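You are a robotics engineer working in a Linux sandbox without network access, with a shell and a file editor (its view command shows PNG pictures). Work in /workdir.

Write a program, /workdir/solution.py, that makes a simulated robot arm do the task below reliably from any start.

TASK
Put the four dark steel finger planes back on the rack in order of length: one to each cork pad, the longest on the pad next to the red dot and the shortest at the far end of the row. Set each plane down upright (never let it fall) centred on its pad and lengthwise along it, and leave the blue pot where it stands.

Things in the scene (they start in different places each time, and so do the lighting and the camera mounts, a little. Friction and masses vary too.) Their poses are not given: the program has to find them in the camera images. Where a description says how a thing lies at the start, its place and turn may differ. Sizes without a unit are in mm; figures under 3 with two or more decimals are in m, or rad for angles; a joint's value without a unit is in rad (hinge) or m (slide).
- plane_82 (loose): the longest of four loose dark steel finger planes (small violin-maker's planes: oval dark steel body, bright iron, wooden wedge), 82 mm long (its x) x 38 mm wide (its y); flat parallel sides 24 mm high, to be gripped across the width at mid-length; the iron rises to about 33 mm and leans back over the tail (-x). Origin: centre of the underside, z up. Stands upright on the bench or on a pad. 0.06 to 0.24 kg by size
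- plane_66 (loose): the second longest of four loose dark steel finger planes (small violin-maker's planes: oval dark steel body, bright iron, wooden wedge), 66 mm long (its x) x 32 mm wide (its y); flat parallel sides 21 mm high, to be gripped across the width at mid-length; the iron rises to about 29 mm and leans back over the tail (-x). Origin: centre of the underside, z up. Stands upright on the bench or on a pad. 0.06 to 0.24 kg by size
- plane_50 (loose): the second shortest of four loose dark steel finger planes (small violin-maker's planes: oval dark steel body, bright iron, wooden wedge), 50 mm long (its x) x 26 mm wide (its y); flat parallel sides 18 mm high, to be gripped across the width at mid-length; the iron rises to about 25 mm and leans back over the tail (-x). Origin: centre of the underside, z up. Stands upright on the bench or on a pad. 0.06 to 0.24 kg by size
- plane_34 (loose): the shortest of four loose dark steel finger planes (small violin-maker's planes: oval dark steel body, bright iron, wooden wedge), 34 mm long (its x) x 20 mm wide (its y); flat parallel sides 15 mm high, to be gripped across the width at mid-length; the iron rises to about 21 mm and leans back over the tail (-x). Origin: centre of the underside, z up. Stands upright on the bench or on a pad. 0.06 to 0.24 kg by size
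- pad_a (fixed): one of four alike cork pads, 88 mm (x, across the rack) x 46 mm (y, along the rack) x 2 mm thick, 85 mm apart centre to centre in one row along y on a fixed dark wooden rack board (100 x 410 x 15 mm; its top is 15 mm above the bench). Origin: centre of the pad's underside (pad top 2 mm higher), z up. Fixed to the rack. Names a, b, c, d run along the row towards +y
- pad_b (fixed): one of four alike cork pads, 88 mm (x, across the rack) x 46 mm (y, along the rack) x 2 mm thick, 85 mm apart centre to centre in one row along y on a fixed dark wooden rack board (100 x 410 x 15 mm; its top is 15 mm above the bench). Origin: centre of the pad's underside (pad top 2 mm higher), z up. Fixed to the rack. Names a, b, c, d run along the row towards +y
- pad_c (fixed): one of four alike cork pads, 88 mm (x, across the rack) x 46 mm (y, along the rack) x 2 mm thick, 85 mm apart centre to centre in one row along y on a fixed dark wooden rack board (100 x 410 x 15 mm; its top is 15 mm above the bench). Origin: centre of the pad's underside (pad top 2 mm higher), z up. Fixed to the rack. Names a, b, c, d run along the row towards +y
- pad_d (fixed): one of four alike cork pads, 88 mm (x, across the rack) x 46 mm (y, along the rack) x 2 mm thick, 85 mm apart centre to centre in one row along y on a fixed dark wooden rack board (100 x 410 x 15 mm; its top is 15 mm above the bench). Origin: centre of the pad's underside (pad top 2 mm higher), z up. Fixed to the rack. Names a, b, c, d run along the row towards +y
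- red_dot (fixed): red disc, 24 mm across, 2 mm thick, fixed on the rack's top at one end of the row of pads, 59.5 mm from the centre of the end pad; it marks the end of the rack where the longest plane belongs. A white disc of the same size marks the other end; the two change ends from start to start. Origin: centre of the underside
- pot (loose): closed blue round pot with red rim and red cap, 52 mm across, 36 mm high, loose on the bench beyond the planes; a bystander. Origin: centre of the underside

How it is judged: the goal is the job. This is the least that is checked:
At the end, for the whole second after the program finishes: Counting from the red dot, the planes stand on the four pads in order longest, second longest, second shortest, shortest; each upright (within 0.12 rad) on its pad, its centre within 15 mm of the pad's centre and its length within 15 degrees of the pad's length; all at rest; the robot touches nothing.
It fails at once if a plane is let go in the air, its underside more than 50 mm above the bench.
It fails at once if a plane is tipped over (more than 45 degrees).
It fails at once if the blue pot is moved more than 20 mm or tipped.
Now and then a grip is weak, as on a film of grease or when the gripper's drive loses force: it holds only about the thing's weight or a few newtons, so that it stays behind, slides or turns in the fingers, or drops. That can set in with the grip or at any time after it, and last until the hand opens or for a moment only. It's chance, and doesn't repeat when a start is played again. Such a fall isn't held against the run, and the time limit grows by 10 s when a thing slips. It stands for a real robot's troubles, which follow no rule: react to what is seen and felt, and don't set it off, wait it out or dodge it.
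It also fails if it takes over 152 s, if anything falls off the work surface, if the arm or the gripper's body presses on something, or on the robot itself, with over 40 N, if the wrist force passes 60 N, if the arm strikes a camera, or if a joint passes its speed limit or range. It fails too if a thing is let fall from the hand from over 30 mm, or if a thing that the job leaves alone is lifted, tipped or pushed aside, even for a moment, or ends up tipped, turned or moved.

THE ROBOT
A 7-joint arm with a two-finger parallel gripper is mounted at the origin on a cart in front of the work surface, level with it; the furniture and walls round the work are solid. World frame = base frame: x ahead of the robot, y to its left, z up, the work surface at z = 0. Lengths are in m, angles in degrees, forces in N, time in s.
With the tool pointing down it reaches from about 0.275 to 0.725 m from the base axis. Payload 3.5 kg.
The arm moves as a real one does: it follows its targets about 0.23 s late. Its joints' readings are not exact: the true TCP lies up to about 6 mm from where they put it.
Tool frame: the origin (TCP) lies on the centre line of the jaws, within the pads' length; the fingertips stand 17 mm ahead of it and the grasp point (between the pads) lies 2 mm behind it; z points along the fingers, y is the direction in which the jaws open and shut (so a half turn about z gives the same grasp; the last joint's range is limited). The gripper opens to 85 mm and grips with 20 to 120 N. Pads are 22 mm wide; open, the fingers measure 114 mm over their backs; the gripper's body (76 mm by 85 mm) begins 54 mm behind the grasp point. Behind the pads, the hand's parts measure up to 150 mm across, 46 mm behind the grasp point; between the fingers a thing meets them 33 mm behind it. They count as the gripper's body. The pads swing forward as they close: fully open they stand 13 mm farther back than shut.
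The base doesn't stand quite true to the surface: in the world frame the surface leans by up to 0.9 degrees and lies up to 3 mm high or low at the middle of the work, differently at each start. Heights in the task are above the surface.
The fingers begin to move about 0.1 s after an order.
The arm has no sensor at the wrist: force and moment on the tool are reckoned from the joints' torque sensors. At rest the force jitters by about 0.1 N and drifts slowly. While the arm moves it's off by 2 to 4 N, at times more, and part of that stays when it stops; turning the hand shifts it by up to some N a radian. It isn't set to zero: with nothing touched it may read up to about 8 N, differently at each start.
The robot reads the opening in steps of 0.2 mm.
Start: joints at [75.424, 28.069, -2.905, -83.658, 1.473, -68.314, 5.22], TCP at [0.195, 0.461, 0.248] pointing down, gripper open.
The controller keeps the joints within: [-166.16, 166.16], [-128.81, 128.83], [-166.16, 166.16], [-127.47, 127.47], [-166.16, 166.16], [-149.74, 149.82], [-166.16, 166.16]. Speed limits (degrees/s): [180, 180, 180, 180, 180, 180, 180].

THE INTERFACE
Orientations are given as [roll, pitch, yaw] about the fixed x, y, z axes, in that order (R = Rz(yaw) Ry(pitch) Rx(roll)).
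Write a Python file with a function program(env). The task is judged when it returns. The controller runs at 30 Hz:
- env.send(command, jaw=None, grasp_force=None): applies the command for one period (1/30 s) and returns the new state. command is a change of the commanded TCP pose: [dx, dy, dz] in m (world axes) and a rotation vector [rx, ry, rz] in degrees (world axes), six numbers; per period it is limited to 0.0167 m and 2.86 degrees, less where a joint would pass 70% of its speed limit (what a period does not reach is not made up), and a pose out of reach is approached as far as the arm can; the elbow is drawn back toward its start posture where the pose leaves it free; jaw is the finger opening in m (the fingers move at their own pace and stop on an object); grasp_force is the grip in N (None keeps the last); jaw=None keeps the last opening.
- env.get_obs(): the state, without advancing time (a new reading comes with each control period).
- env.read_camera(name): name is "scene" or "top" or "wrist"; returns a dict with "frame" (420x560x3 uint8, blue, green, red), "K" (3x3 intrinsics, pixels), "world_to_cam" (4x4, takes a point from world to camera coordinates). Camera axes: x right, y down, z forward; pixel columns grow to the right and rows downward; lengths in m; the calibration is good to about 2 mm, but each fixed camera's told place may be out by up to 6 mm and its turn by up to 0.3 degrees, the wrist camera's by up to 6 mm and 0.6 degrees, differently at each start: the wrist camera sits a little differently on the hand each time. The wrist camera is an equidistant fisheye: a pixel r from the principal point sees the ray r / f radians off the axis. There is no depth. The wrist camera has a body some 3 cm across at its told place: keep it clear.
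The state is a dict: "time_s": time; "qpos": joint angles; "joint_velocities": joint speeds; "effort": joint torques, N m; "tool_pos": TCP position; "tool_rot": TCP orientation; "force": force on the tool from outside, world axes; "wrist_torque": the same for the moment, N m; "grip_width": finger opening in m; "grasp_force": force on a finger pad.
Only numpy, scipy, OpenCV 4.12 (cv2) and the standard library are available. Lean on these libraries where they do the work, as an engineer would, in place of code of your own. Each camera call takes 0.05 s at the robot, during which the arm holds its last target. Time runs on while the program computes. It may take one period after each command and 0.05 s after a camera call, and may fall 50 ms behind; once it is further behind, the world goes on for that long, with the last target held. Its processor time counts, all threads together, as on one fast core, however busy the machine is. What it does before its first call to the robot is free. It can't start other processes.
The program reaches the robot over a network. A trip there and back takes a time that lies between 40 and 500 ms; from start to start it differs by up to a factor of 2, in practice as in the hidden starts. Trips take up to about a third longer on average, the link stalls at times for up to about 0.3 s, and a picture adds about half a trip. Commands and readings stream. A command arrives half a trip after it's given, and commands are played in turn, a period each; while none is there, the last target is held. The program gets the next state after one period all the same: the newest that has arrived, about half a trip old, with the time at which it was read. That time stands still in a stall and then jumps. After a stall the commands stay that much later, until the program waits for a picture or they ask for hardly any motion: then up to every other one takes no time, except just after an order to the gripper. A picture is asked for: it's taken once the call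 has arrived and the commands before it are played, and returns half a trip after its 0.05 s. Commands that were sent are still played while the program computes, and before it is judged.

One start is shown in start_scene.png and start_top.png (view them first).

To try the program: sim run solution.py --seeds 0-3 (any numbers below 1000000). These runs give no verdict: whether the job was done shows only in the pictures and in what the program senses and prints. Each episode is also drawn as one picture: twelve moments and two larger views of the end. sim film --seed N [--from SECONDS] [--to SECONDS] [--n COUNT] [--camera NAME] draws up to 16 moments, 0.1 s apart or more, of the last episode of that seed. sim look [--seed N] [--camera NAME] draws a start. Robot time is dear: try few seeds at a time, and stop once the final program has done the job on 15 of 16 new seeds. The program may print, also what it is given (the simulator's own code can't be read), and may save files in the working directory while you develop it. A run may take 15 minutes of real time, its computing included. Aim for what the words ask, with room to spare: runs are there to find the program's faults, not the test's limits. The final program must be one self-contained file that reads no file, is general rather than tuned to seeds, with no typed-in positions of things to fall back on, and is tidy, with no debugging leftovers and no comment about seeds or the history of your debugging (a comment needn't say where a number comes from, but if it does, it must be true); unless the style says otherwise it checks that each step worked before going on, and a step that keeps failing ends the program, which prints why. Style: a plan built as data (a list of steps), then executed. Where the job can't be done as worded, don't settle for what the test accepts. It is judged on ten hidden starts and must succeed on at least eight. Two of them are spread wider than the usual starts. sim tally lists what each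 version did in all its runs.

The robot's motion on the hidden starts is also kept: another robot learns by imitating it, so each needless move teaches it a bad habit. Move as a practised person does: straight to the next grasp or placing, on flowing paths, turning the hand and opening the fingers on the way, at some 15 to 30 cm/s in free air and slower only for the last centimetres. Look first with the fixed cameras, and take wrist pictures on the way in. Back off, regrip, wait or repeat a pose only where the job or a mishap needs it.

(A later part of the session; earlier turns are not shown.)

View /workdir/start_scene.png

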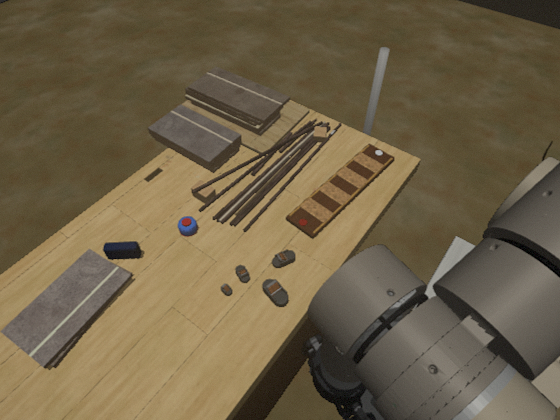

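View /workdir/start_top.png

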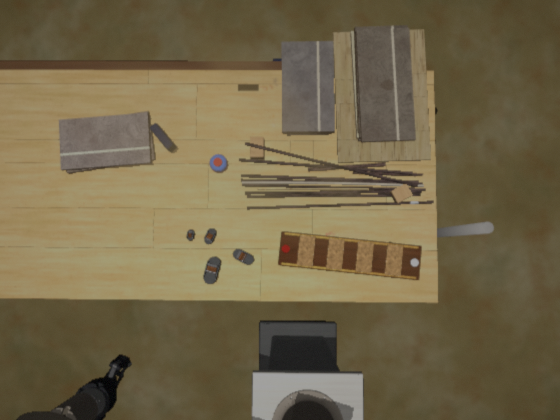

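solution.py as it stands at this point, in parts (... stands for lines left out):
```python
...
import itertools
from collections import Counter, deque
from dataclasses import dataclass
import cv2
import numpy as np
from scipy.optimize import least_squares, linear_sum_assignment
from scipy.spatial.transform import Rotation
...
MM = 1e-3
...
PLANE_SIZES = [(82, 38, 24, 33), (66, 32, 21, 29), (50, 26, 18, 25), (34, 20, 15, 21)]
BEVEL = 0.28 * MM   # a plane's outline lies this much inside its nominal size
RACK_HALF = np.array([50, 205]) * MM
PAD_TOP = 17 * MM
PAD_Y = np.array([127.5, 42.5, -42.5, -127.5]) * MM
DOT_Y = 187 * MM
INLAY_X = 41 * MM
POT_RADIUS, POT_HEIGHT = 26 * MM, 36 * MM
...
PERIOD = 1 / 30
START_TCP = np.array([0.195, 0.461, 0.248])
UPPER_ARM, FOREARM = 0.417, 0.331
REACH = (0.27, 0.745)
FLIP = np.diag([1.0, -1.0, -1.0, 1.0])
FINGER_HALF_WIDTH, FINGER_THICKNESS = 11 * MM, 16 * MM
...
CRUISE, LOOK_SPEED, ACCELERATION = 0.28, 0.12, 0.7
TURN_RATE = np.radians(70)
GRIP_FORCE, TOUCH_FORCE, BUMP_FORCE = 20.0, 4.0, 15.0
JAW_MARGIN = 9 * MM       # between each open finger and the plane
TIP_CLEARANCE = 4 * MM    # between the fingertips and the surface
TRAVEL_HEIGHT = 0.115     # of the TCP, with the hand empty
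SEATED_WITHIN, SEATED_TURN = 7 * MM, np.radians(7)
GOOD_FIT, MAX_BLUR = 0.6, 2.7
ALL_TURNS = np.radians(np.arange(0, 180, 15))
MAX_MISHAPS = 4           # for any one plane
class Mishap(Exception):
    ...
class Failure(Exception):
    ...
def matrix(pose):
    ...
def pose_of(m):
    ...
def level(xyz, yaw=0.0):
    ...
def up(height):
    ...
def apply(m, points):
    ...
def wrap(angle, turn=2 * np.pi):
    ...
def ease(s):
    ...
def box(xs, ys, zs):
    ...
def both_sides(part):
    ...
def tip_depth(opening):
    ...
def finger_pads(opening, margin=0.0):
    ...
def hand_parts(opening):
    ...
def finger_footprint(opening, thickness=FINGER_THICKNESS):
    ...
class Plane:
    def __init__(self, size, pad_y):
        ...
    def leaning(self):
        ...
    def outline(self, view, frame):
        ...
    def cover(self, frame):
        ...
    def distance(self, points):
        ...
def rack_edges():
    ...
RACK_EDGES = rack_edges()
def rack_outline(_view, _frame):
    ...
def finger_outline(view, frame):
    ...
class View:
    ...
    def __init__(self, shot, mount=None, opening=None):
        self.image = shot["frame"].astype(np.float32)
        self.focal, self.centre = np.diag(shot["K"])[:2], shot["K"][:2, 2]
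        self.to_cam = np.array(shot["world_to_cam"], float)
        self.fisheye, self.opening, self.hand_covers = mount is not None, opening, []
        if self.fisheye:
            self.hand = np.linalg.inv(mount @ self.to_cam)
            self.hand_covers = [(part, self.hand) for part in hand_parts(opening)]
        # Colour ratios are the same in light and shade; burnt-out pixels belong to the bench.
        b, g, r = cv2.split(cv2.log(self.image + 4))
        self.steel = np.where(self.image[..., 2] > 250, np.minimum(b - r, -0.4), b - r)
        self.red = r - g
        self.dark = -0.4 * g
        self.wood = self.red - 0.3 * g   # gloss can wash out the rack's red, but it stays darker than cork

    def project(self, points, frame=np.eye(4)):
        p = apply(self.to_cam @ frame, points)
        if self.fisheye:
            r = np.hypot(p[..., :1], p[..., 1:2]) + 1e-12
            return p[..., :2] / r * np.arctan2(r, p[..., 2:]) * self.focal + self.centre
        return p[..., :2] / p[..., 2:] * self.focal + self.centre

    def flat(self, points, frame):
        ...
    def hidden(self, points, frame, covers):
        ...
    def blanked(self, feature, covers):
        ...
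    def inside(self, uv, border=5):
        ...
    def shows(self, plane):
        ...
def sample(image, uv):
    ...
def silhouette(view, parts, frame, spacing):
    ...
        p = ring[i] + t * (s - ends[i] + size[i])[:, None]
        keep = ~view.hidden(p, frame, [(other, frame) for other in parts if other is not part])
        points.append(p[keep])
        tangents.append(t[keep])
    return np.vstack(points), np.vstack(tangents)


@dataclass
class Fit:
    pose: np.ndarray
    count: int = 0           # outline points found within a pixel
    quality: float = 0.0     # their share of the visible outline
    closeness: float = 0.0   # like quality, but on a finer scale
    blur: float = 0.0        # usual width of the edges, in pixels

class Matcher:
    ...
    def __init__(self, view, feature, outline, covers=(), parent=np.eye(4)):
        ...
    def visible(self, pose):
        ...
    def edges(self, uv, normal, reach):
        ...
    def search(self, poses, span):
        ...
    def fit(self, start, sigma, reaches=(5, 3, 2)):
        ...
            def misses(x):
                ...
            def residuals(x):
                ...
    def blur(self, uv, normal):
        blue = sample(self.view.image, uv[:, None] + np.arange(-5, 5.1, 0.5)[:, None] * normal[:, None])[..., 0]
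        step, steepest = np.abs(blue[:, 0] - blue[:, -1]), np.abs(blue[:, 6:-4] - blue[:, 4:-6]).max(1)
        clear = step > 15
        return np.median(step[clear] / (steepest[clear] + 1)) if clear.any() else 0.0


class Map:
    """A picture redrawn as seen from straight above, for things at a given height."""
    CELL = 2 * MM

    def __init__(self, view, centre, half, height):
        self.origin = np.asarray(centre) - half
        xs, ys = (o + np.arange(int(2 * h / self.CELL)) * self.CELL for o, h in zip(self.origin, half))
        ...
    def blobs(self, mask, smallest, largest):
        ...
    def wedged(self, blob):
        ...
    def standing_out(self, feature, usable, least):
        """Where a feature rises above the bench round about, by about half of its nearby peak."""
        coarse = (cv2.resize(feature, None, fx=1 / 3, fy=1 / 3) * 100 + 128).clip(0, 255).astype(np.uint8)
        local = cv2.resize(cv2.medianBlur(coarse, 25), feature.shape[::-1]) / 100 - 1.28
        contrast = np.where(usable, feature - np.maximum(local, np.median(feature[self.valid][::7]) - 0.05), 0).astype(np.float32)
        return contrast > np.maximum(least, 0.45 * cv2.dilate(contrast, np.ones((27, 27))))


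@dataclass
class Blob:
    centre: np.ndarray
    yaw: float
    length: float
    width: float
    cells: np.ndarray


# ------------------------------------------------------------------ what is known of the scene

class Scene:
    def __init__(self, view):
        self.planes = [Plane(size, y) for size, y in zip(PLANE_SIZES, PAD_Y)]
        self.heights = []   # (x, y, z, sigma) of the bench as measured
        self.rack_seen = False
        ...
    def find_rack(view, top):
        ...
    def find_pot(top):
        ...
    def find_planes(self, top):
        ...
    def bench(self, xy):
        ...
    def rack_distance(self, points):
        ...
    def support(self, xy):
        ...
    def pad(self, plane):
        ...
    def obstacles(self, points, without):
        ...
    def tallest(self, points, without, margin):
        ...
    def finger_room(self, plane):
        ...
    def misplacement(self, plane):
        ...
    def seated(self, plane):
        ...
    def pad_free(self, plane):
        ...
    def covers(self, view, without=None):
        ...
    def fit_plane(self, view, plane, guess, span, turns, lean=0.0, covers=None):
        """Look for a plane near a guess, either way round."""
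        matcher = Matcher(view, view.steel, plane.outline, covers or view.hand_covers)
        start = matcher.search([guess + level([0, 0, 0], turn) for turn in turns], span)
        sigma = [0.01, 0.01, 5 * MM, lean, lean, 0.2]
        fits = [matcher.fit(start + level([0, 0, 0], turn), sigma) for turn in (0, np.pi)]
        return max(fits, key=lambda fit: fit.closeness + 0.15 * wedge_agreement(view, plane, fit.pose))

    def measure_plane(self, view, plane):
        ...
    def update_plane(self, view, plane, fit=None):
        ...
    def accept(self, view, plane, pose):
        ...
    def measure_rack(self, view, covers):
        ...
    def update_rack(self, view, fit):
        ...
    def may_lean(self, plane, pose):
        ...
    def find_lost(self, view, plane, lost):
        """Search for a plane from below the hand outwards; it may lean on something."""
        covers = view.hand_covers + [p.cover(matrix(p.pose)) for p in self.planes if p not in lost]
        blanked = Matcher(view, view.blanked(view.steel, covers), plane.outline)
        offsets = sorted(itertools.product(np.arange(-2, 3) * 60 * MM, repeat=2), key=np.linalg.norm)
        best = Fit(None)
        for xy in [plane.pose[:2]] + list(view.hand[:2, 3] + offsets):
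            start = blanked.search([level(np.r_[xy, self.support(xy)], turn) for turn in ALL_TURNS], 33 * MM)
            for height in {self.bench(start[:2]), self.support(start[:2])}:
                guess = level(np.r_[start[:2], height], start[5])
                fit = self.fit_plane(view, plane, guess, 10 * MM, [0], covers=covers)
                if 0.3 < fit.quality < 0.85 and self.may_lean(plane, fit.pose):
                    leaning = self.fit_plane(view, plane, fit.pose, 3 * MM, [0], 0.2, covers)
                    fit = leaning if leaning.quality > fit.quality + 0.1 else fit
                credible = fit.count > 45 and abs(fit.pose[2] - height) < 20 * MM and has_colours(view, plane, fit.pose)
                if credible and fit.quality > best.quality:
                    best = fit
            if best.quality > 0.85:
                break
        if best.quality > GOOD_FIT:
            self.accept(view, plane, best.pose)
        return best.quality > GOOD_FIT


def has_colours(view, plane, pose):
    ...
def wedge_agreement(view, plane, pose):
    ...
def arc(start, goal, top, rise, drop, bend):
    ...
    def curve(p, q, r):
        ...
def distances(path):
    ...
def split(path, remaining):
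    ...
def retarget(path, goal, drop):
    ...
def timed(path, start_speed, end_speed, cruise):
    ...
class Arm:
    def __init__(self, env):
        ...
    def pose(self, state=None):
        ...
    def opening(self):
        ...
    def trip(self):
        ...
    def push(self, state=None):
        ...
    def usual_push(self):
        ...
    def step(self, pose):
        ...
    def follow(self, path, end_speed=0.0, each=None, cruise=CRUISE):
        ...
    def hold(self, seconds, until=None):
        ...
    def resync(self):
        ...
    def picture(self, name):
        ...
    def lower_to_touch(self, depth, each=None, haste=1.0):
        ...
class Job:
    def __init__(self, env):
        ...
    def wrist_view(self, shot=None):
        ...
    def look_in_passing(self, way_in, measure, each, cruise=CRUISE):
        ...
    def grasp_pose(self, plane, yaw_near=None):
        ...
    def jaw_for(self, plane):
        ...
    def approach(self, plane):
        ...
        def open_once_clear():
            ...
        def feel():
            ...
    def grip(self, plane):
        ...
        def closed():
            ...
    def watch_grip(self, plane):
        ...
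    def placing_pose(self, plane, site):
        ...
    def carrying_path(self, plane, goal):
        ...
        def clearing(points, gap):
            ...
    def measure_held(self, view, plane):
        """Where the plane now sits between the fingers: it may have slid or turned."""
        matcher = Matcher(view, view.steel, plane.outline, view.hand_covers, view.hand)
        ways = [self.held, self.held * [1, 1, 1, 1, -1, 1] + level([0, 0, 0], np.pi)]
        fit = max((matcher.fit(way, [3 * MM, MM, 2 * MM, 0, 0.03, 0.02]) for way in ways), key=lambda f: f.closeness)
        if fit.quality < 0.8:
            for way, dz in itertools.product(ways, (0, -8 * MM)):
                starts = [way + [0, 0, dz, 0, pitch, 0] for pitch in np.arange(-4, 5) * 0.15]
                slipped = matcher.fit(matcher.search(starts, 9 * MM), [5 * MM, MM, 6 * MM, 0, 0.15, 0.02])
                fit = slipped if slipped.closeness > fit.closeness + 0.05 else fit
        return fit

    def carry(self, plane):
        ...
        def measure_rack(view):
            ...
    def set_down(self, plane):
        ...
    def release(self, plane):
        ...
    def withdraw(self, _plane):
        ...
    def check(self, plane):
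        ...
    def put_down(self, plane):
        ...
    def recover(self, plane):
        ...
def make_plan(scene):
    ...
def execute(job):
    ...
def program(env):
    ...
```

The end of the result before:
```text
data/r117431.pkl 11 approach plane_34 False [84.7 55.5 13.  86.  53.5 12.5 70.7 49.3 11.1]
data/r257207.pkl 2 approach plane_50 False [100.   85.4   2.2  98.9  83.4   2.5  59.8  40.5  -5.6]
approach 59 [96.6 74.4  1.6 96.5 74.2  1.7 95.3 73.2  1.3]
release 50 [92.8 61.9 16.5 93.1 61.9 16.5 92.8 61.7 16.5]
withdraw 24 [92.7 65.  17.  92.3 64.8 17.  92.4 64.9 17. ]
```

```bash
cd /workdir; python3 - <<'E'
s=open('solution.py').read()
a=s.index("        self.dark = -0.4");b=s.index("    def project(")
s=s[:a]+'''        # Gloss and glare wash colours out, so outlines are matched on darkness as well.
        self.plane, self.wood, self.dark = self.steel - 0.2 * g, self.red - 0.3 * g, -0.4 * g

'''+s[b:]
s=s.replace("view.steel, plane.outline","view.plane, plane.outline").replace("view.blanked(view.steel","view.blanked(view.plane")
a=s.index("@dataclass\nclass Blob");b=s.index("# ------------------------------------------------------------------ what is known")
blob=s[a:b];s=s[:a]+s[b:];s=s.replace("class Map:",blob+"class Map:")
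open('solution.py','w').write(s)
E
sed -n '330,2000p' solution.py; awk 'length>120{print FNR": "length}' solution.py
```

```text
                best_score, best = score.max(), pose + np.r_[shifts[score.argmax()], 0, 0, 0, 0]
        return best

    def fit(self, start, sigma, reaches=(5, 3, 2)):
        """Refine a pose; sigma is the doubt in each of its coordinates, 0 for a known one."""
        pose, sigma = np.array(start, float), np.array(sigma, float)
        free = sigma > 0
        for reach in reaches:
            points, uv, normal = self.visible(pose)
            if len(points) < 10:
                return Fit(pose)
            offset, found = self.edges(uv, normal, reach)
            wanted = (uv * normal).sum(1) + offset

            def misses(x):
                pose[free] = start[free] + x * sigma[free]
                return ((self.view.project(points, self.parent @ matrix(pose)) * normal).sum(1) - wanted)[found]

            def residuals(x):
                r = misses(x) / (0.2 * reach)
                return np.r_[np.sign(r) * np.sqrt(np.log1p(r * r)), x]

            x = least_squares(residuals, (pose - start)[free] / sigma[free], method="lm", ftol=1e-3, max_nfev=60).x
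            miss = np.abs(misses(x))
        count, near = (miss < 1).sum(), np.exp(-(miss / 0.5) ** 2).sum()
        return Fit(pose, count, count / len(points), near / len(points), self.blur(uv, normal))

    def blur(self, uv, normal):
        blue = sample(self.view.image, uv[:, None] + np.arange(-5, 5.1, 0.5)[:, None] * normal[:, None])[..., 0]
        step, steepest = np.abs(blue[:, 0] - blue[:, -1]), np.abs(blue[:, 6:-4] - blue[:, 4:-6]).max(1)
        clear = step > 15
        return np.median(step[clear] / (steepest[clear] + 1)) if clear.any() else 0.0


@dataclass
class Blob:
    centre: np.ndarray
    yaw: float
    length: float
    width: float
    cells: np.ndarray


class Map:
    """A picture redrawn as seen from straight above, for things at a given height."""
    CELL = 2 * MM

    def __init__(self, view, centre, half, height):
        self.origin = np.asarray(centre) - half
        xs, ys = (o + np.arange(int(2 * h / self.CELL)) * self.CELL for o, h in zip(self.origin, half))
        points = np.dstack([*np.meshgrid(xs, ys), np.full((len(ys), len(xs)), height)])
        uv = view.project(points)
        self.valid = view.inside(uv)
        self.steel, self.red = sample(view.steel, uv), sample(view.red, uv)
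        self.points = points

    def blobs(self, mask, smallest, largest):
        """Centre, direction, length, width and cells of each patch within the areas given in mm^2."""
        contours, _ = cv2.findContours(mask.astype(np.uint8), cv2.RETR_EXTERNAL, cv2.CHAIN_APPROX_SIMPLE)
        for contour in contours:
            hull = cv2.convexHull(contour)
            m = cv2.moments(hull)
            if smallest < m["m00"] * (self.CELL / MM) ** 2 < largest:
                spread, axes = np.linalg.eigh(np.array([[m["mu20"], m["mu11"]], [m["mu11"], m["mu02"]]]) / m["m00"])
                width, length = (3.85 * np.sqrt(spread) + 1) * self.CELL
                centre = self.origin + np.array([m["m10"], m["m01"]]) / m["m00"] * self.CELL
                cells = cv2.fillConvexPoly(np.zeros(mask.shape, np.uint8), hull, 1) > 0
                yield Blob(centre, np.arctan2(axes[1, 1], axes[0, 1]), length, width, cells)

    def wedged(self, blob):
        """Whether a patch is reddish in the middle and grey at both ends."""
        along = (self.points[blob.cells][:, :2] - blob.centre) @ [np.cos(blob.yaw), np.sin(blob.yaw)] / blob.length
        red, ends = self.red[blob.cells], (along < -0.25, along > 0.25)
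        if not all(end.any() for end in ends):
            return False
        wedge = np.percentile(red[np.abs(along) < 0.25], 85)
        return wedge > max(0.15, *(np.median(red[end]) + 0.06 for end in ends))

    def standing_out(self, feature, usable, least):
        """Where a feature rises above the bench round about, by about half of its nearby peak."""
        coarse = (cv2.resize(feature, None, fx=1 / 3, fy=1 / 3) * 100 + 128).clip(0, 255).astype(np.uint8)
        local = cv2.resize(cv2.medianBlur(coarse, 25), feature.shape[::-1]) / 100 - 1.28
        contrast = np.where(usable, feature - np.maximum(local, np.median(feature[self.valid][::7]) - 0.05), 0).astype(np.float32)
        return contrast > np.maximum(least, 0.45 * cv2.dilate(contrast, np.ones((27, 27))))


# ------------------------------------------------------------------ what is known of the scene

class Scene:
    def __init__(self, view):
        self.planes = [Plane(size, y) for size, y in zip(PLANE_SIZES, PAD_Y)]
        self.heights = []   # (x, y, z, sigma) of the bench as measured
        self.rack_seen = False
        top = Map(view, (0.55, 0.0), np.array([0.35, 0.78]), 15 * MM)
        self.rack = self.find_rack(view, top)
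        self.pot = self.find_pot(top)
        self.find_planes(top)

    @staticmethod
    def find_rack(view, top):
        """Try every direction from every red spot for the rack's pattern."""
        points, tangents = (a[::2] for a in RACK_EDGES)
        inward = 6 * MM * np.cross(tangents, [0, 0, 1])
        yaws = np.radians(np.arange(360))
        turns = Rotation.from_euler("z", yaws).as_matrix()
        inner, outer = ((points + side * inward - [0, DOT_Y, 0]) @ turns.transpose(0, 2, 1) for side in (1, -1))
        redness = top.red - cv2.morphologyEx(top.red, cv2.MORPH_OPEN, np.ones((17, 17)))
        red = top.valid & (redness > np.maximum(0.2, 0.5 * cv2.dilate(redness, np.ones((15, 15)))))
        matcher, fits = Matcher(view, view.wood, rack_outline), []
        for dot in top.blobs(red, 200, 800):
            spot = np.r_[dot.centre, 0]
            fall = sample(view.wood, view.project(spot + inner)) - sample(view.wood, view.project(spot + outer))
            i = fall.clip(-0.15, 0.15).mean(1).argmax()
            fits.append(matcher.fit(level(spot - turns[i, :, 1] * DOT_Y, yaws[i]), [0.01, 0.01, 0, 0, 0, 0.05], (3, 2)))
        best = max(fits, key=lambda fit: fit.quality, default=Fit(None))
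        if best.quality < GOOD_FIT:
            raise Failure("the rack and its red dot are not to be seen")
        return best.pose

    @staticmethod
    def find_pot(top):
        rings = [b for b in top.blobs((top.steel > 0.25) & top.valid, 1200, 3500) if b.length < 1.3 * b.width]
        return max(rings, key=lambda b: top.red[b.cells].max()).centre if rings else None

    def find_planes(self, top):
        """Planes are the grey patches with a reddish wedge; their sizes tell them apart."""
        xy = top.points[..., :2]
        usable = top.valid & (np.linalg.norm(xy, axis=2) > REACH[0]) & (np.linalg.norm(xy, axis=2) < REACH[1] + 0.08)
        usable &= np.linalg.norm(xy - apply(matrix(self.rack), np.array([0, -DOT_Y, PAD_TOP]))[:2], axis=2) > 18 * MM
        if self.pot is not None:
            usable &= np.linalg.norm(xy - self.pot, axis=2) > POT_RADIUS + 6 * MM
        off_rack = self.rack_distance(top.points.reshape(-1, 3)).reshape(usable.shape) > 5 * MM
        mask = top.standing_out(top.steel, usable, 0.075) | top.standing_out(top.red, usable & off_rack, 0.09)
        mask = cv2.morphologyEx(mask.astype(np.uint8), cv2.MORPH_CLOSE, np.ones((3, 3)))
        blobs = [blob for blob in top.blobs(mask, 150, 4500) if top.wedged(blob)]
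        misfit = np.array([[abs(np.log(b.length / p.length)) + abs(np.log(b.width / p.width)) for b in blobs]
                           for p in self.planes])
        rows, columns = linear_sum_assignment(misfit)
        if len(rows) < len(self.planes) or misfit[rows, columns].max() > 1.2:
            raise Failure("the four planes are not all to be seen")
        for plane, column in zip(self.planes, columns):
            centre = blobs[column].centre
            plane.pose = level(np.r_[centre, self.support(centre)], blobs[column].yaw)

    def bench(self, xy):
        """Height of the bench: a nearly level plane through the measurements."""
        rows, values = [np.diag(1 / np.array([5 * MM, 0.012, 0.012]))], [np.zeros(3)]
        for x, y, z, sigma in self.heights:
            rows.append(np.array([[1, x - xy[0], y - xy[1]]]) / sigma)
            values.append([z / sigma])
        return np.linalg.lstsq(np.vstack(rows), np.concatenate(values), rcond=None)[0][0]

    def rack_distance(self, points):
        beyond = np.abs(apply(np.linalg.inv(matrix(self.rack)), points)[:, :2]) - RACK_HALF
        return np.linalg.norm(beyond.clip(0), axis=1) + beyond.max(1).clip(None, 0)

    def support(self, xy):
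        """Height of what a plane at this place stands on."""
        if self.rack_distance(np.r_[xy, 0][None])[0] > 0:
            return self.bench(xy)
        rack = matrix(self.rack)
        return apply(rack, np.r_[apply(np.linalg.inv(rack), np.r_[xy, 0])[:2], PAD_TOP])[2]

    def pad(self, plane):
        return level(apply(matrix(self.rack), np.array([0, plane.pad_y, PAD_TOP])), wrap(self.rack[5], np.pi))

    def obstacles(self, points, without):
        """For each thing but one plane, its top's height and its least distance from the points."""
        things = [(p.pose[2] + p.height, p.distance(points).min()) for p in self.planes if p is not without]
        things.append((self.bench(self.rack[:2]) + PAD_TOP, self.rack_distance(points).min()))
        if self.pot is not None:
            distance = np.linalg.norm(points[:, :2] - self.pot, axis=1).min() - POT_RADIUS
            things.append((self.bench(self.pot) + POT_HEIGHT, distance))
        return things

    def tallest(self, points, without, margin):
        return max([top for top, distance in self.obstacles(points, without) if distance < margin], default=-1.0)

    def finger_room(self, plane):
        """How far each finger can stand off the plane's side."""
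        points = apply(matrix(plane.pose), finger_footprint(plane.width))
        return min([d for top, d in self.obstacles(points, plane) if top > plane.pose[2] + TIP_CLEARANCE], default=1.0)

    def misplacement(self, plane):
        pad = self.pad(plane)
        return np.linalg.norm(plane.pose[:2] - pad[:2]), abs(wrap(plane.pose[5] - pad[5], np.pi))

    def seated(self, plane):
        distance, turn = self.misplacement(plane)
        return distance < SEATED_WITHIN and turn < SEATED_TURN and np.hypot(*plane.pose[3:5]) < 0.1

    def pad_free(self, plane):
        points = apply(matrix(self.pad(plane)), np.vstack([plane.sole, finger_footprint(plane.width)]))
        return all(p.distance(points).min() > 4 * MM for p in self.planes if p is not plane)

    def covers(self, view, without=None):
        near = [p for p in self.planes if p is not without and view.inside(view.project(p.pose[:3]), -30)]
        return view.hand_covers + [p.cover(matrix(p.pose)) for p in near]

    def fit_plane(self, view, plane, guess, span, turns, lean=0.0, covers=None):
        """Look for a plane near a guess, either way round."""
        matcher = Matcher(view, view.plane, plane.outline, covers or view.hand_covers)
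        start = matcher.search([guess + level([0, 0, 0], turn) for turn in turns], span)
        sigma = [0.01, 0.01, 5 * MM, lean, lean, 0.2]
        fits = [matcher.fit(start + level([0, 0, 0], turn), sigma) for turn in (0, np.pi)]
        return max(fits, key=lambda fit: fit.closeness + 0.15 * wedge_agreement(view, plane, fit.pose))

    def measure_plane(self, view, plane):
        """Fit a plane that should stand about where it was last seen."""
        span, turns = (10 * MM, [0]) if plane.seen else (24 * MM, [-0.2, 0, 0.2])
        fit = self.fit_plane(view, plane, plane.pose, span, turns, 0.1 * plane.leaning)
        if fit.quality < 0.8 and not plane.seen:
            fit = max(fit, self.fit_plane(view, plane, plane.pose, span, ALL_TURNS), key=lambda f: f.quality)
        return fit

    def update_plane(self, view, plane, fit=None):
        """Take over a plane's measured pose, if it is credible; say whether it is."""
        fit = fit or self.measure_plane(view, plane)
        if fit.quality < GOOD_FIT or abs(fit.pose[2] - plane.pose[2]) > 20 * MM:
            return False
        first, before = not any(p.seen for p in self.planes), plane.pose[:2].copy()
        self.accept(view, plane, fit.pose)
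        if first:   # the top camera's error is common to all it saw
            others = [p.pose for p in self.planes if p is not plane] + [self.rack] + [self.pot] * (self.pot is not None)
            for place in others:
                place[:2] += plane.pose[:2] - before
        return True

    def accept(self, view, plane, pose):
        """Take over a measured pose, moved along the line of sight to the surface it stands on."""
        plane.pose, plane.seen = pose, True
        if plane.leaning:
            pose[2] = max(pose[2], self.bench(pose[:2]))
            return
        sight = pose[:3] + [0, 0, plane.side / 2] - np.linalg.inv(view.to_cam)[:3, 3]
        if self.rack_distance(pose[None, :3])[0] > 0:   # a depth from apparent size
            self.heights.append((*pose[:3], 0.0014 * (sight @ sight) / plane.length))
        pose[:3] += sight * (self.support(pose[:2]) - pose[2]) / sight[2]

    def measure_rack(self, view, covers):
        matcher = Matcher(view, view.wood, rack_outline, covers)
        start = matcher.search([self.rack], 8 * MM if self.rack_seen else 22 * MM)
        return matcher.fit(start, [0.01, 0.01, 6 * MM, 0.01, 0.01, 0.03])

    def update_rack(self, view, fit):
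        """Take over the rack's measured pose, if it is credible; say whether it is."""
        if fit.quality < GOOD_FIT:
            return False
        self.rack, self.rack_seen = fit.pose, True
        below = view.hand[:2, 3]
        if self.rack_distance(view.hand[None, :3, 3])[0] < 0:
            self.heights.append((*below, self.support(below) - PAD_TOP, 1.5 * MM))
        return True

    def may_lean(self, plane, pose):
        """Whether a plane in this place lies across the rack's edge or against another plane."""
        points = apply(matrix(pose), plane.sole)
        edge = self.rack_distance(points)
        return edge.min() < 0 < edge.max() or any(p.distance(points).min() < 0 for p in self.planes if p is not plane)

    def find_lost(self, view, plane, lost):
        """Search for a plane from below the hand outwards; it may lean on something."""
        covers = view.hand_covers + [p.cover(matrix(p.pose)) for p in self.planes if p not in lost]
        blanked = Matcher(view, view.blanked(view.plane, covers), plane.outline)
        offsets = sorted(itertools.product(np.arange(-2, 3) * 60 * MM, repeat=2), key=np.linalg.norm)
        best = Fit(None)
        for xy in [plane.pose[:2]] + list(view.hand[:2, 3] + offsets):
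            start = blanked.search([level(np.r_[xy, self.support(xy)], turn) for turn in ALL_TURNS], 33 * MM)
            for height in {self.bench(start[:2]), self.support(start[:2])}:
                guess = level(np.r_[start[:2], height], start[5])
                fit = self.fit_plane(view, plane, guess, 10 * MM, [0], covers=covers)
< truncated lines 272-446 >
... += 0.06 * np.clip(self.push() - free, -1, 1)   # follow the reading's drift
        return False


# ------------------------------------------------------------------ the steps

class Job:
    def __init__(self, env):
        self.arm = Arm(env)
        top = self.arm.picture("top")
        wrist = self.arm.picture("wrist")
        self.told_mount = np.linalg.inv(wrist["world_to_cam"] @ matrix(self.arm.pose()))
        self.mount_error = None
        self.blurs = False   # whether the wrist camera needs a still hand
        self.held = None     # the gripped plane's pose in the hand frame
        self.overview = None
        self.scene = Scene(View(top))
        self.wrist_view(wrist)

    def wrist_view(self, shot=None):
        """A wrist picture whose camera is placed by where it sees the fingers."""
        view = View(shot or self.arm.picture("wrist"), self.told_mount, self.arm.opening)
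        if self.mount_error is None and self.held is None:
            matcher = Matcher(view, view.dark, finger_outline, parent=view.hand)
            start = matcher.search([up(z * MM) for z in range(-8, 9, 2)], 9 * MM)
            fit = matcher.fit(start, [5 * MM, 5 * MM, 5 * MM, 0, 0, 0.01], (3, 2, 2))
            if fit.quality > 0.68:
                self.mount_error = matrix(level(fit.pose[:3]))
        if self.mount_error is not None:
            view.to_cam = view.to_cam @ view.hand @ self.mount_error @ np.linalg.inv(view.hand)
        return view

    def look_in_passing(self, way_in, measure, each, cruise=CRUISE):
        """Follow a path and measure at its end; the hand stops only if its pictures are poor."""
        self.arm.follow(way_in, 0.0 if self.blurs else LOOK_SPEED, each, cruise)
        self.arm.hold(0.15 * self.blurs)
        view = self.wrist_view()
        fit = measure(view)
        if fit.quality < GOOD_FIT or fit.blur > MAX_BLUR and not self.blurs:
            self.blurs |= fit.blur > MAX_BLUR
            self.arm.hold(0.15)
            view = self.wrist_view()
            fit = measure(view)
        return view, fit

    def grasp_pose(self, plane, yaw_near=None):
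        """The hand across the plane's middle, the way round that needs the least turning."""
        x, y, z = apply(matrix(plane.pose), np.array([0, 0, plane.side / 2])) - [0, 0, plane.side / 2]
        if yaw_near is None:
            facing, now, then = np.arctan2(y, x), self.arm.target[5], self.scene.pad(plane)[5]
            yaws = [facing + wrap(plane.pose[5] + turn - facing) for turn in (0, np.pi)]
            yaw = min((a for a in yaws if abs(a - facing) < np.radians(140)), key=lambda a: abs(a - now) + abs(a - then))
        else:
            yaw = yaw_near + wrap(plane.pose[5] - yaw_near, np.pi)
        if np.hypot(x, y) > REACH[1]:
            raise Failure(f"{plane.name} is out of reach")
        tips, rack_top = z + TIP_CLEARANCE, self.scene.bench((x, y)) + PAD_TOP
        for thickness, lowest in ((FINGER_THICKNESS, rack_top - 7 * MM), (7 * MM, rack_top)):   # the tips are thinner
            fingers = apply(matrix(level([x, y, 0], yaw)), finger_footprint(self.jaw_for(plane), thickness))
            if self.scene.rack_distance(fingers).min() < 0:
                tips = max(tips, lowest)
        return level([x, y, tips + tip_depth(plane.width)], yaw)

    def jaw_for(self, plane):
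        return plane.width + 2 * np.clip(self.scene.finger_room(plane) - 2 * MM, 4 * MM, JAW_MARGIN)

    def approach(self, plane):
        """Fly to the plane, measure it on the way in and come down round it."""
        arm, scene = self.arm, self.scene
        goal, drop = self.grasp_pose(plane), 35 * MM
        clear = min(arm.target[2] + 28 * MM, TRAVEL_HEIGHT - 10 * MM)
        way_in, way_down = split(arc(arm.target, goal, TRAVEL_HEIGHT, 30 * MM, drop, 0.1), 72 * MM)

        def open_once_clear():
            if arm.target[2] > clear:
                arm.jaw = plane.width + 2 * JAW_MARGIN

        view, fit = self.look_in_passing(way_in, lambda v: scene.measure_plane(v, plane), open_once_clear)
        if not scene.update_plane(view, plane, fit):
            raise Mishap("it is not where it was seen")
        for other in scene.planes:
            if not other.seen and view.shows(other):
                scene.update_plane(view, other)
        if not plane.leaning:
            plane.pose[2] = scene.support(plane.pose[:2])
        arm.jaw, free = self.jaw_for(plane), arm.usual_push()

        def feel():
            if arm.push() > free + BUMP_FORCE:
                raise Mishap("the fingers met something on the way down")

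        arm.follow(retarget(way_down, self.grasp_pose(plane, goal[5]), drop), each=feel)

    def grip(self, plane):
        arm = self.arm
        arm.hold(0.07)
        arm.jaw = 0.0

        def closed():
            older = arm.history[-3]
            steady = arm.state["time_s"] > older["time_s"] and abs(arm.opening - older["grip_width"]) < 0.3 * MM
            return steady and arm.opening < plane.width + 3 * MM

        arm.hold(1.2 + 2 * arm.trip, closed)
        if abs(arm.opening - plane.width) > 3 * MM:
            raise Mishap(f"the fingers closed to {arm.opening / MM:.0f} mm")
        arm.resync()
        self.held = pose_of(np.linalg.inv(matrix(arm.pose())) @ matrix(plane.pose))
        self.held[[1, 3]] = 0   # the jaws centre and square it
        self.held[5] -= wrap(self.held[5], np.pi)

    def watch_grip(self, plane):
        if self.arm.opening < plane.width - 3 * MM:
            raise Mishap("it slipped from the fingers")

    def placing_pose(self, plane, site):
        """The hand's pose at which the held plane, levelled as far as may be, touches the site."""
        wanted = pose_of(matrix(site + level([0, 0, 0], self.held[5])) @ np.linalg.inv(matrix(self.held)))
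        wanted[4] = np.clip(wanted[4], -0.35, 0.35)
        wanted[5] = site[5] + wrap(wanted[5] - site[5])
        lowest = np.vstack([apply(matrix(self.held), plane.sole), *finger_pads(plane.width)])
        return wanted + up(site[2] - apply(matrix(wanted), lowest)[:, 2].min())

    def carrying_path(self, plane, goal):
        """Low, so that a fall is short, yet clear of things even if the plane slides to the fingertips."""
        start = self.arm.target
        load = np.vstack([plane.sole, finger_footprint(plane.width)])
        swept = np.array([apply(matrix(start + s * (goal - start)), load) for s in np.linspace(0, 1, 25)])
        gone = np.linspace(0, np.linalg.norm(goal[:2] - start[:2]), len(swept))

        def clearing(points, gap):
            return self.scene.tallest(points.reshape(-1, 3), plane, 10 * MM) + gap - self.held[2]

        top = max(clearing(swept, plane.side - 3 * MM), goal[2] + plane.side, start[2] + plane.side)
        rise = max(8 * MM, clearing(swept[gone < 30 * MM], 0) - start[2])
        drop = max(6 * MM, clearing(swept[gone > gone[-1] - 30 * MM], 0) - goal[2])
        return arc(start, goal, top, rise, drop, 0.05), drop

    def measure_held(self, view, plane):
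        """Where the plane now sits between the fingers: it may have slid or turned."""
        matcher = Matcher(view, view.plane, plane.outline, view.hand_covers, view.hand)
        ways = [self.held, self.held * [1, 1, 1, 1, -1, 1] + level([0, 0, 0], np.pi)]
        fit = max((matcher.fit(way, [3 * MM, MM, 2 * MM, 0, 0.03, 0.02]) for way in ways), key=lambda f: f.closeness)
        if fit.quality < 0.8:
            for way, dz in itertools.product(ways, (0, -8 * MM)):
                starts = [way + [0, 0, dz, 0, pitch, 0] for pitch in np.arange(-4, 5) * 0.15]
                slipped = matcher.fit(matcher.search(starts, 9 * MM), [5 * MM, MM, 6 * MM, 0, 0.15, 0.02])
                fit = slipped if slipped.closeness > fit.closeness + 0.05 else fit
        return fit

    def carry(self, plane):
        """Take the plane to just above its pad, checking both on the way in."""
        arm, scene = self.arm, self.scene
        path, drop = self.carrying_path(plane, self.placing_pose(plane, scene.pad(plane)))
        way_in, way_down = split(path, drop + 32 * MM)

        def measure_rack(view):
            self.watch_grip(plane)
            return scene.measure_rack(view, scene.covers(view, plane) + [plane.cover(view.hand @ matrix(self.held))])

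        cruise = 0.07 + 5 * plane.width   # the narrower the plane, the sooner a fall at speed would topple it
        view, rack = self.look_in_passing(way_in, measure_rack, lambda: self.watch_grip(plane), cruise)
        if not scene.update_rack(view, rack):
            raise Mishap("the rack is not to be made out")
        fit = self.measure_held(view, plane)
        if fit.quality < 0.5:
            raise Mishap("it has shifted in the fingers")
        x, _, z, _, pitch, yaw = fit.pose
        turned = abs(pitch) > 0.08
        slipped = turned or abs(z - self.held[2]) > 4 * MM
        self.held = np.array([x, 0, z if slipped else (z + self.held[2]) / 2, 0, pitch * turned, yaw - wrap(yaw, np.pi)])
        goal = self.placing_pose(plane, scene.pad(plane)) + up(3 * MM * slipped)
        arm.follow(retarget(way_down, goal, drop), 4 * MM, lambda: self.watch_grip(plane))

    def set_down(self, plane):
        """A weak grip lets the plane slide up unfelt, so the search reaches past the fingertips."""
        if not self.arm.lower_to_touch(20 * MM, lambda: self.watch_grip(plane)):
            raise Mishap("the pad was not felt")

    def release(self, plane):
        """Open, and see that the plane stands as it should."""
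        arm, scene = self.arm, self.scene
        heading = arm.target[5] + self.held[5]
        plane.pose, self.held = level(scene.pad(plane)[:3], heading), None
        arm.jaw = self.jaw_for(plane)
        arm.hold(0.27)
        view = self.wrist_view()
        if not arm.opening > plane.width + 4 * MM and not arm.hold(1.0, lambda: arm.opening > plane.width + 4 * MM):
            raise Failure("the fingers don't open")
        arm.resync()
        fit = Matcher(view, view.plane, plane.outline, view.hand_covers).fit(plane.pose, [5 * MM, 5 * MM, MM, 0, 0, 0.1])
        if fit.quality < 0.45:
            raise Mishap("it is not seen on its pad")
        plane.pose = fit.pose
        if not scene.seated(plane):
            raise Mishap("it stands askew on its pad")

    def withdraw(self, _plane):
        """Rise to where the whole rack is in sight."""
        arm, scene = self.arm, self.scene
        goal = level(np.r_[0.55 * arm.target[:2] + 0.45 * scene.rack[:2], 0.14], wrap(scene.rack[5], np.pi))
        arm.follow(arc(arm.target, goal, goal[2], 40 * MM, 0, 0.1))
        arm.hold(0.2)
        self.overview = self.wrist_view()
        scene.update_rack(self.overview, scene.measure_rack(self.overview, scene.covers(self.overview)))

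    def check(self, plane):
        """See that the plane is still in its place."""
        view, scene = self.overview, self.scene
        if view.shows(plane):
            there = scene.update_plane(view, plane) or has_colours(view, plane, plane.pose)
            if not (there and scene.seated(plane)):
                raise Mishap("it is out of place")

    def put_down(self, plane):
        """Set a doubtfully held plane down by touch, on the nearer of its old place and its pad."""
        arm = self.arm
        old = level(plane.pose[:3], arm.target[5] + wrap(plane.pose[5] - arm.target[5], np.pi))
        site = min((old, self.scene.pad(plane)), key=lambda p: np.linalg.norm(p[:2] - arm.target[:2]))
        goal = level(site[:3] + [0, 0, tip_depth(plane.width) + plane.height + 4 * MM], site[5])
        arm.follow(self.carrying_path(plane, goal)[0] if np.linalg.norm(goal[:2] - arm.target[:2]) > 0.04
                   else arc(arm.target, goal, goal[2], 0, 0, 0.05))
        if not arm.lower_to_touch(plane.height + 20 * MM, haste=1.8):
            raise Failure(f"{plane.name} could not be set down")
        plane.pose = site.copy()

    def recover(self, plane):
        """Free the hand, rise, and find the plane and any that it may have knocked."""
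        arm, scene = self.arm, self.scene
        spot = plane.pose[:2]
        if self.held is not None:
            spot = arm.pose(arm.history[-3])[:2]
            arm.hold(0.4 + arm.trip, lambda: arm.opening < 4 * MM)
            if arm.opening > 4 * MM:
                self.put_down(plane)
                spot = arm.target[:2]
            self.held = None
        if arm.jaw == 0:
            arm.jaw = plane.width + 2 * JAW_MARGIN
            arm.hold(0.3)
        for xy, height in ((spot, 0.14), (spot, 0.21), (plane.pose[:2], 0.21), (scene.rack[:2], 0.21)):
            xy = xy * min(1, np.sqrt(0.72 ** 2 - height ** 2) / np.linalg.norm(xy))
            arm.follow(arc(arm.target, level(np.r_[xy, height], arm.target[5]), height, 35 * MM, 0, 0.1))
            arm.hold(0.15)
            view = self.wrist_view()
            near = [p for p in scene.planes if p is not plane and np.linalg.norm(p.pose[:2] - spot) < 0.15]
            knocked = [p for p in near if view.shows(p) and not scene.update_plane(view, p)]
            if scene.find_lost(view, plane, [plane] + knocked):
                for other in knocked:
                    scene.find_lost(view, other, [other])
                return
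        raise Failure(f"{plane.name} is not to be found standing upright")


# ------------------------------------------------------------------ plan and execution

def make_plan(scene):
    """The far pads are filled first, so that nothing is carried over a placed plane, unless a
    plane's pad is taken or its neighbours leave the fingers too little room."""
    waiting = [p for p in scene.planes if not scene.seated(p)]
    middle = np.mean([p.pose[:2] for p in waiting or scene.planes], axis=0)
    waiting.sort(key=lambda p: (not scene.pad_free(p), scene.finger_room(p) < 6 * MM,
                                -np.linalg.norm(scene.pad(p)[:2] - middle)))
    if waiting and not scene.pad_free(waiting[0]):
        raise Failure("planes stand on each other's pads")
    moves = [(step, plane) for plane in waiting for step in ("approach", "grip", "carry", "set_down", "release")]
    return moves + [("withdraw", None)] + [("check", plane) for plane in scene.planes]


def execute(job):
    plan, mishaps = make_plan(job.scene), Counter()
    while plan:
        step, plane = plan.pop(0)
        try:
            getattr(job, step)(plane)
        except Mishap as mishap:
            print(f"{job.arm.state['time_s']:.1f} s, {step} {plane.name}: {mishap}.")
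            mishaps[plane] += 1
            job.recover(plane)
            if mishaps[plane] > MAX_MISHAPS:
                raise Failure(f"{step} {plane.name} keeps failing: {mishap}") from mishap
            plan = make_plan(job.scene)


def program(env):
    try:
        execute(Job(env))
        print("Done: the four planes stand on their pads in order.")
    except Failure as failure:
        print(f"Stopped: {failure}.")
136: 126
412: 130
683: 130
826: 121
945: 121
965: 121
```

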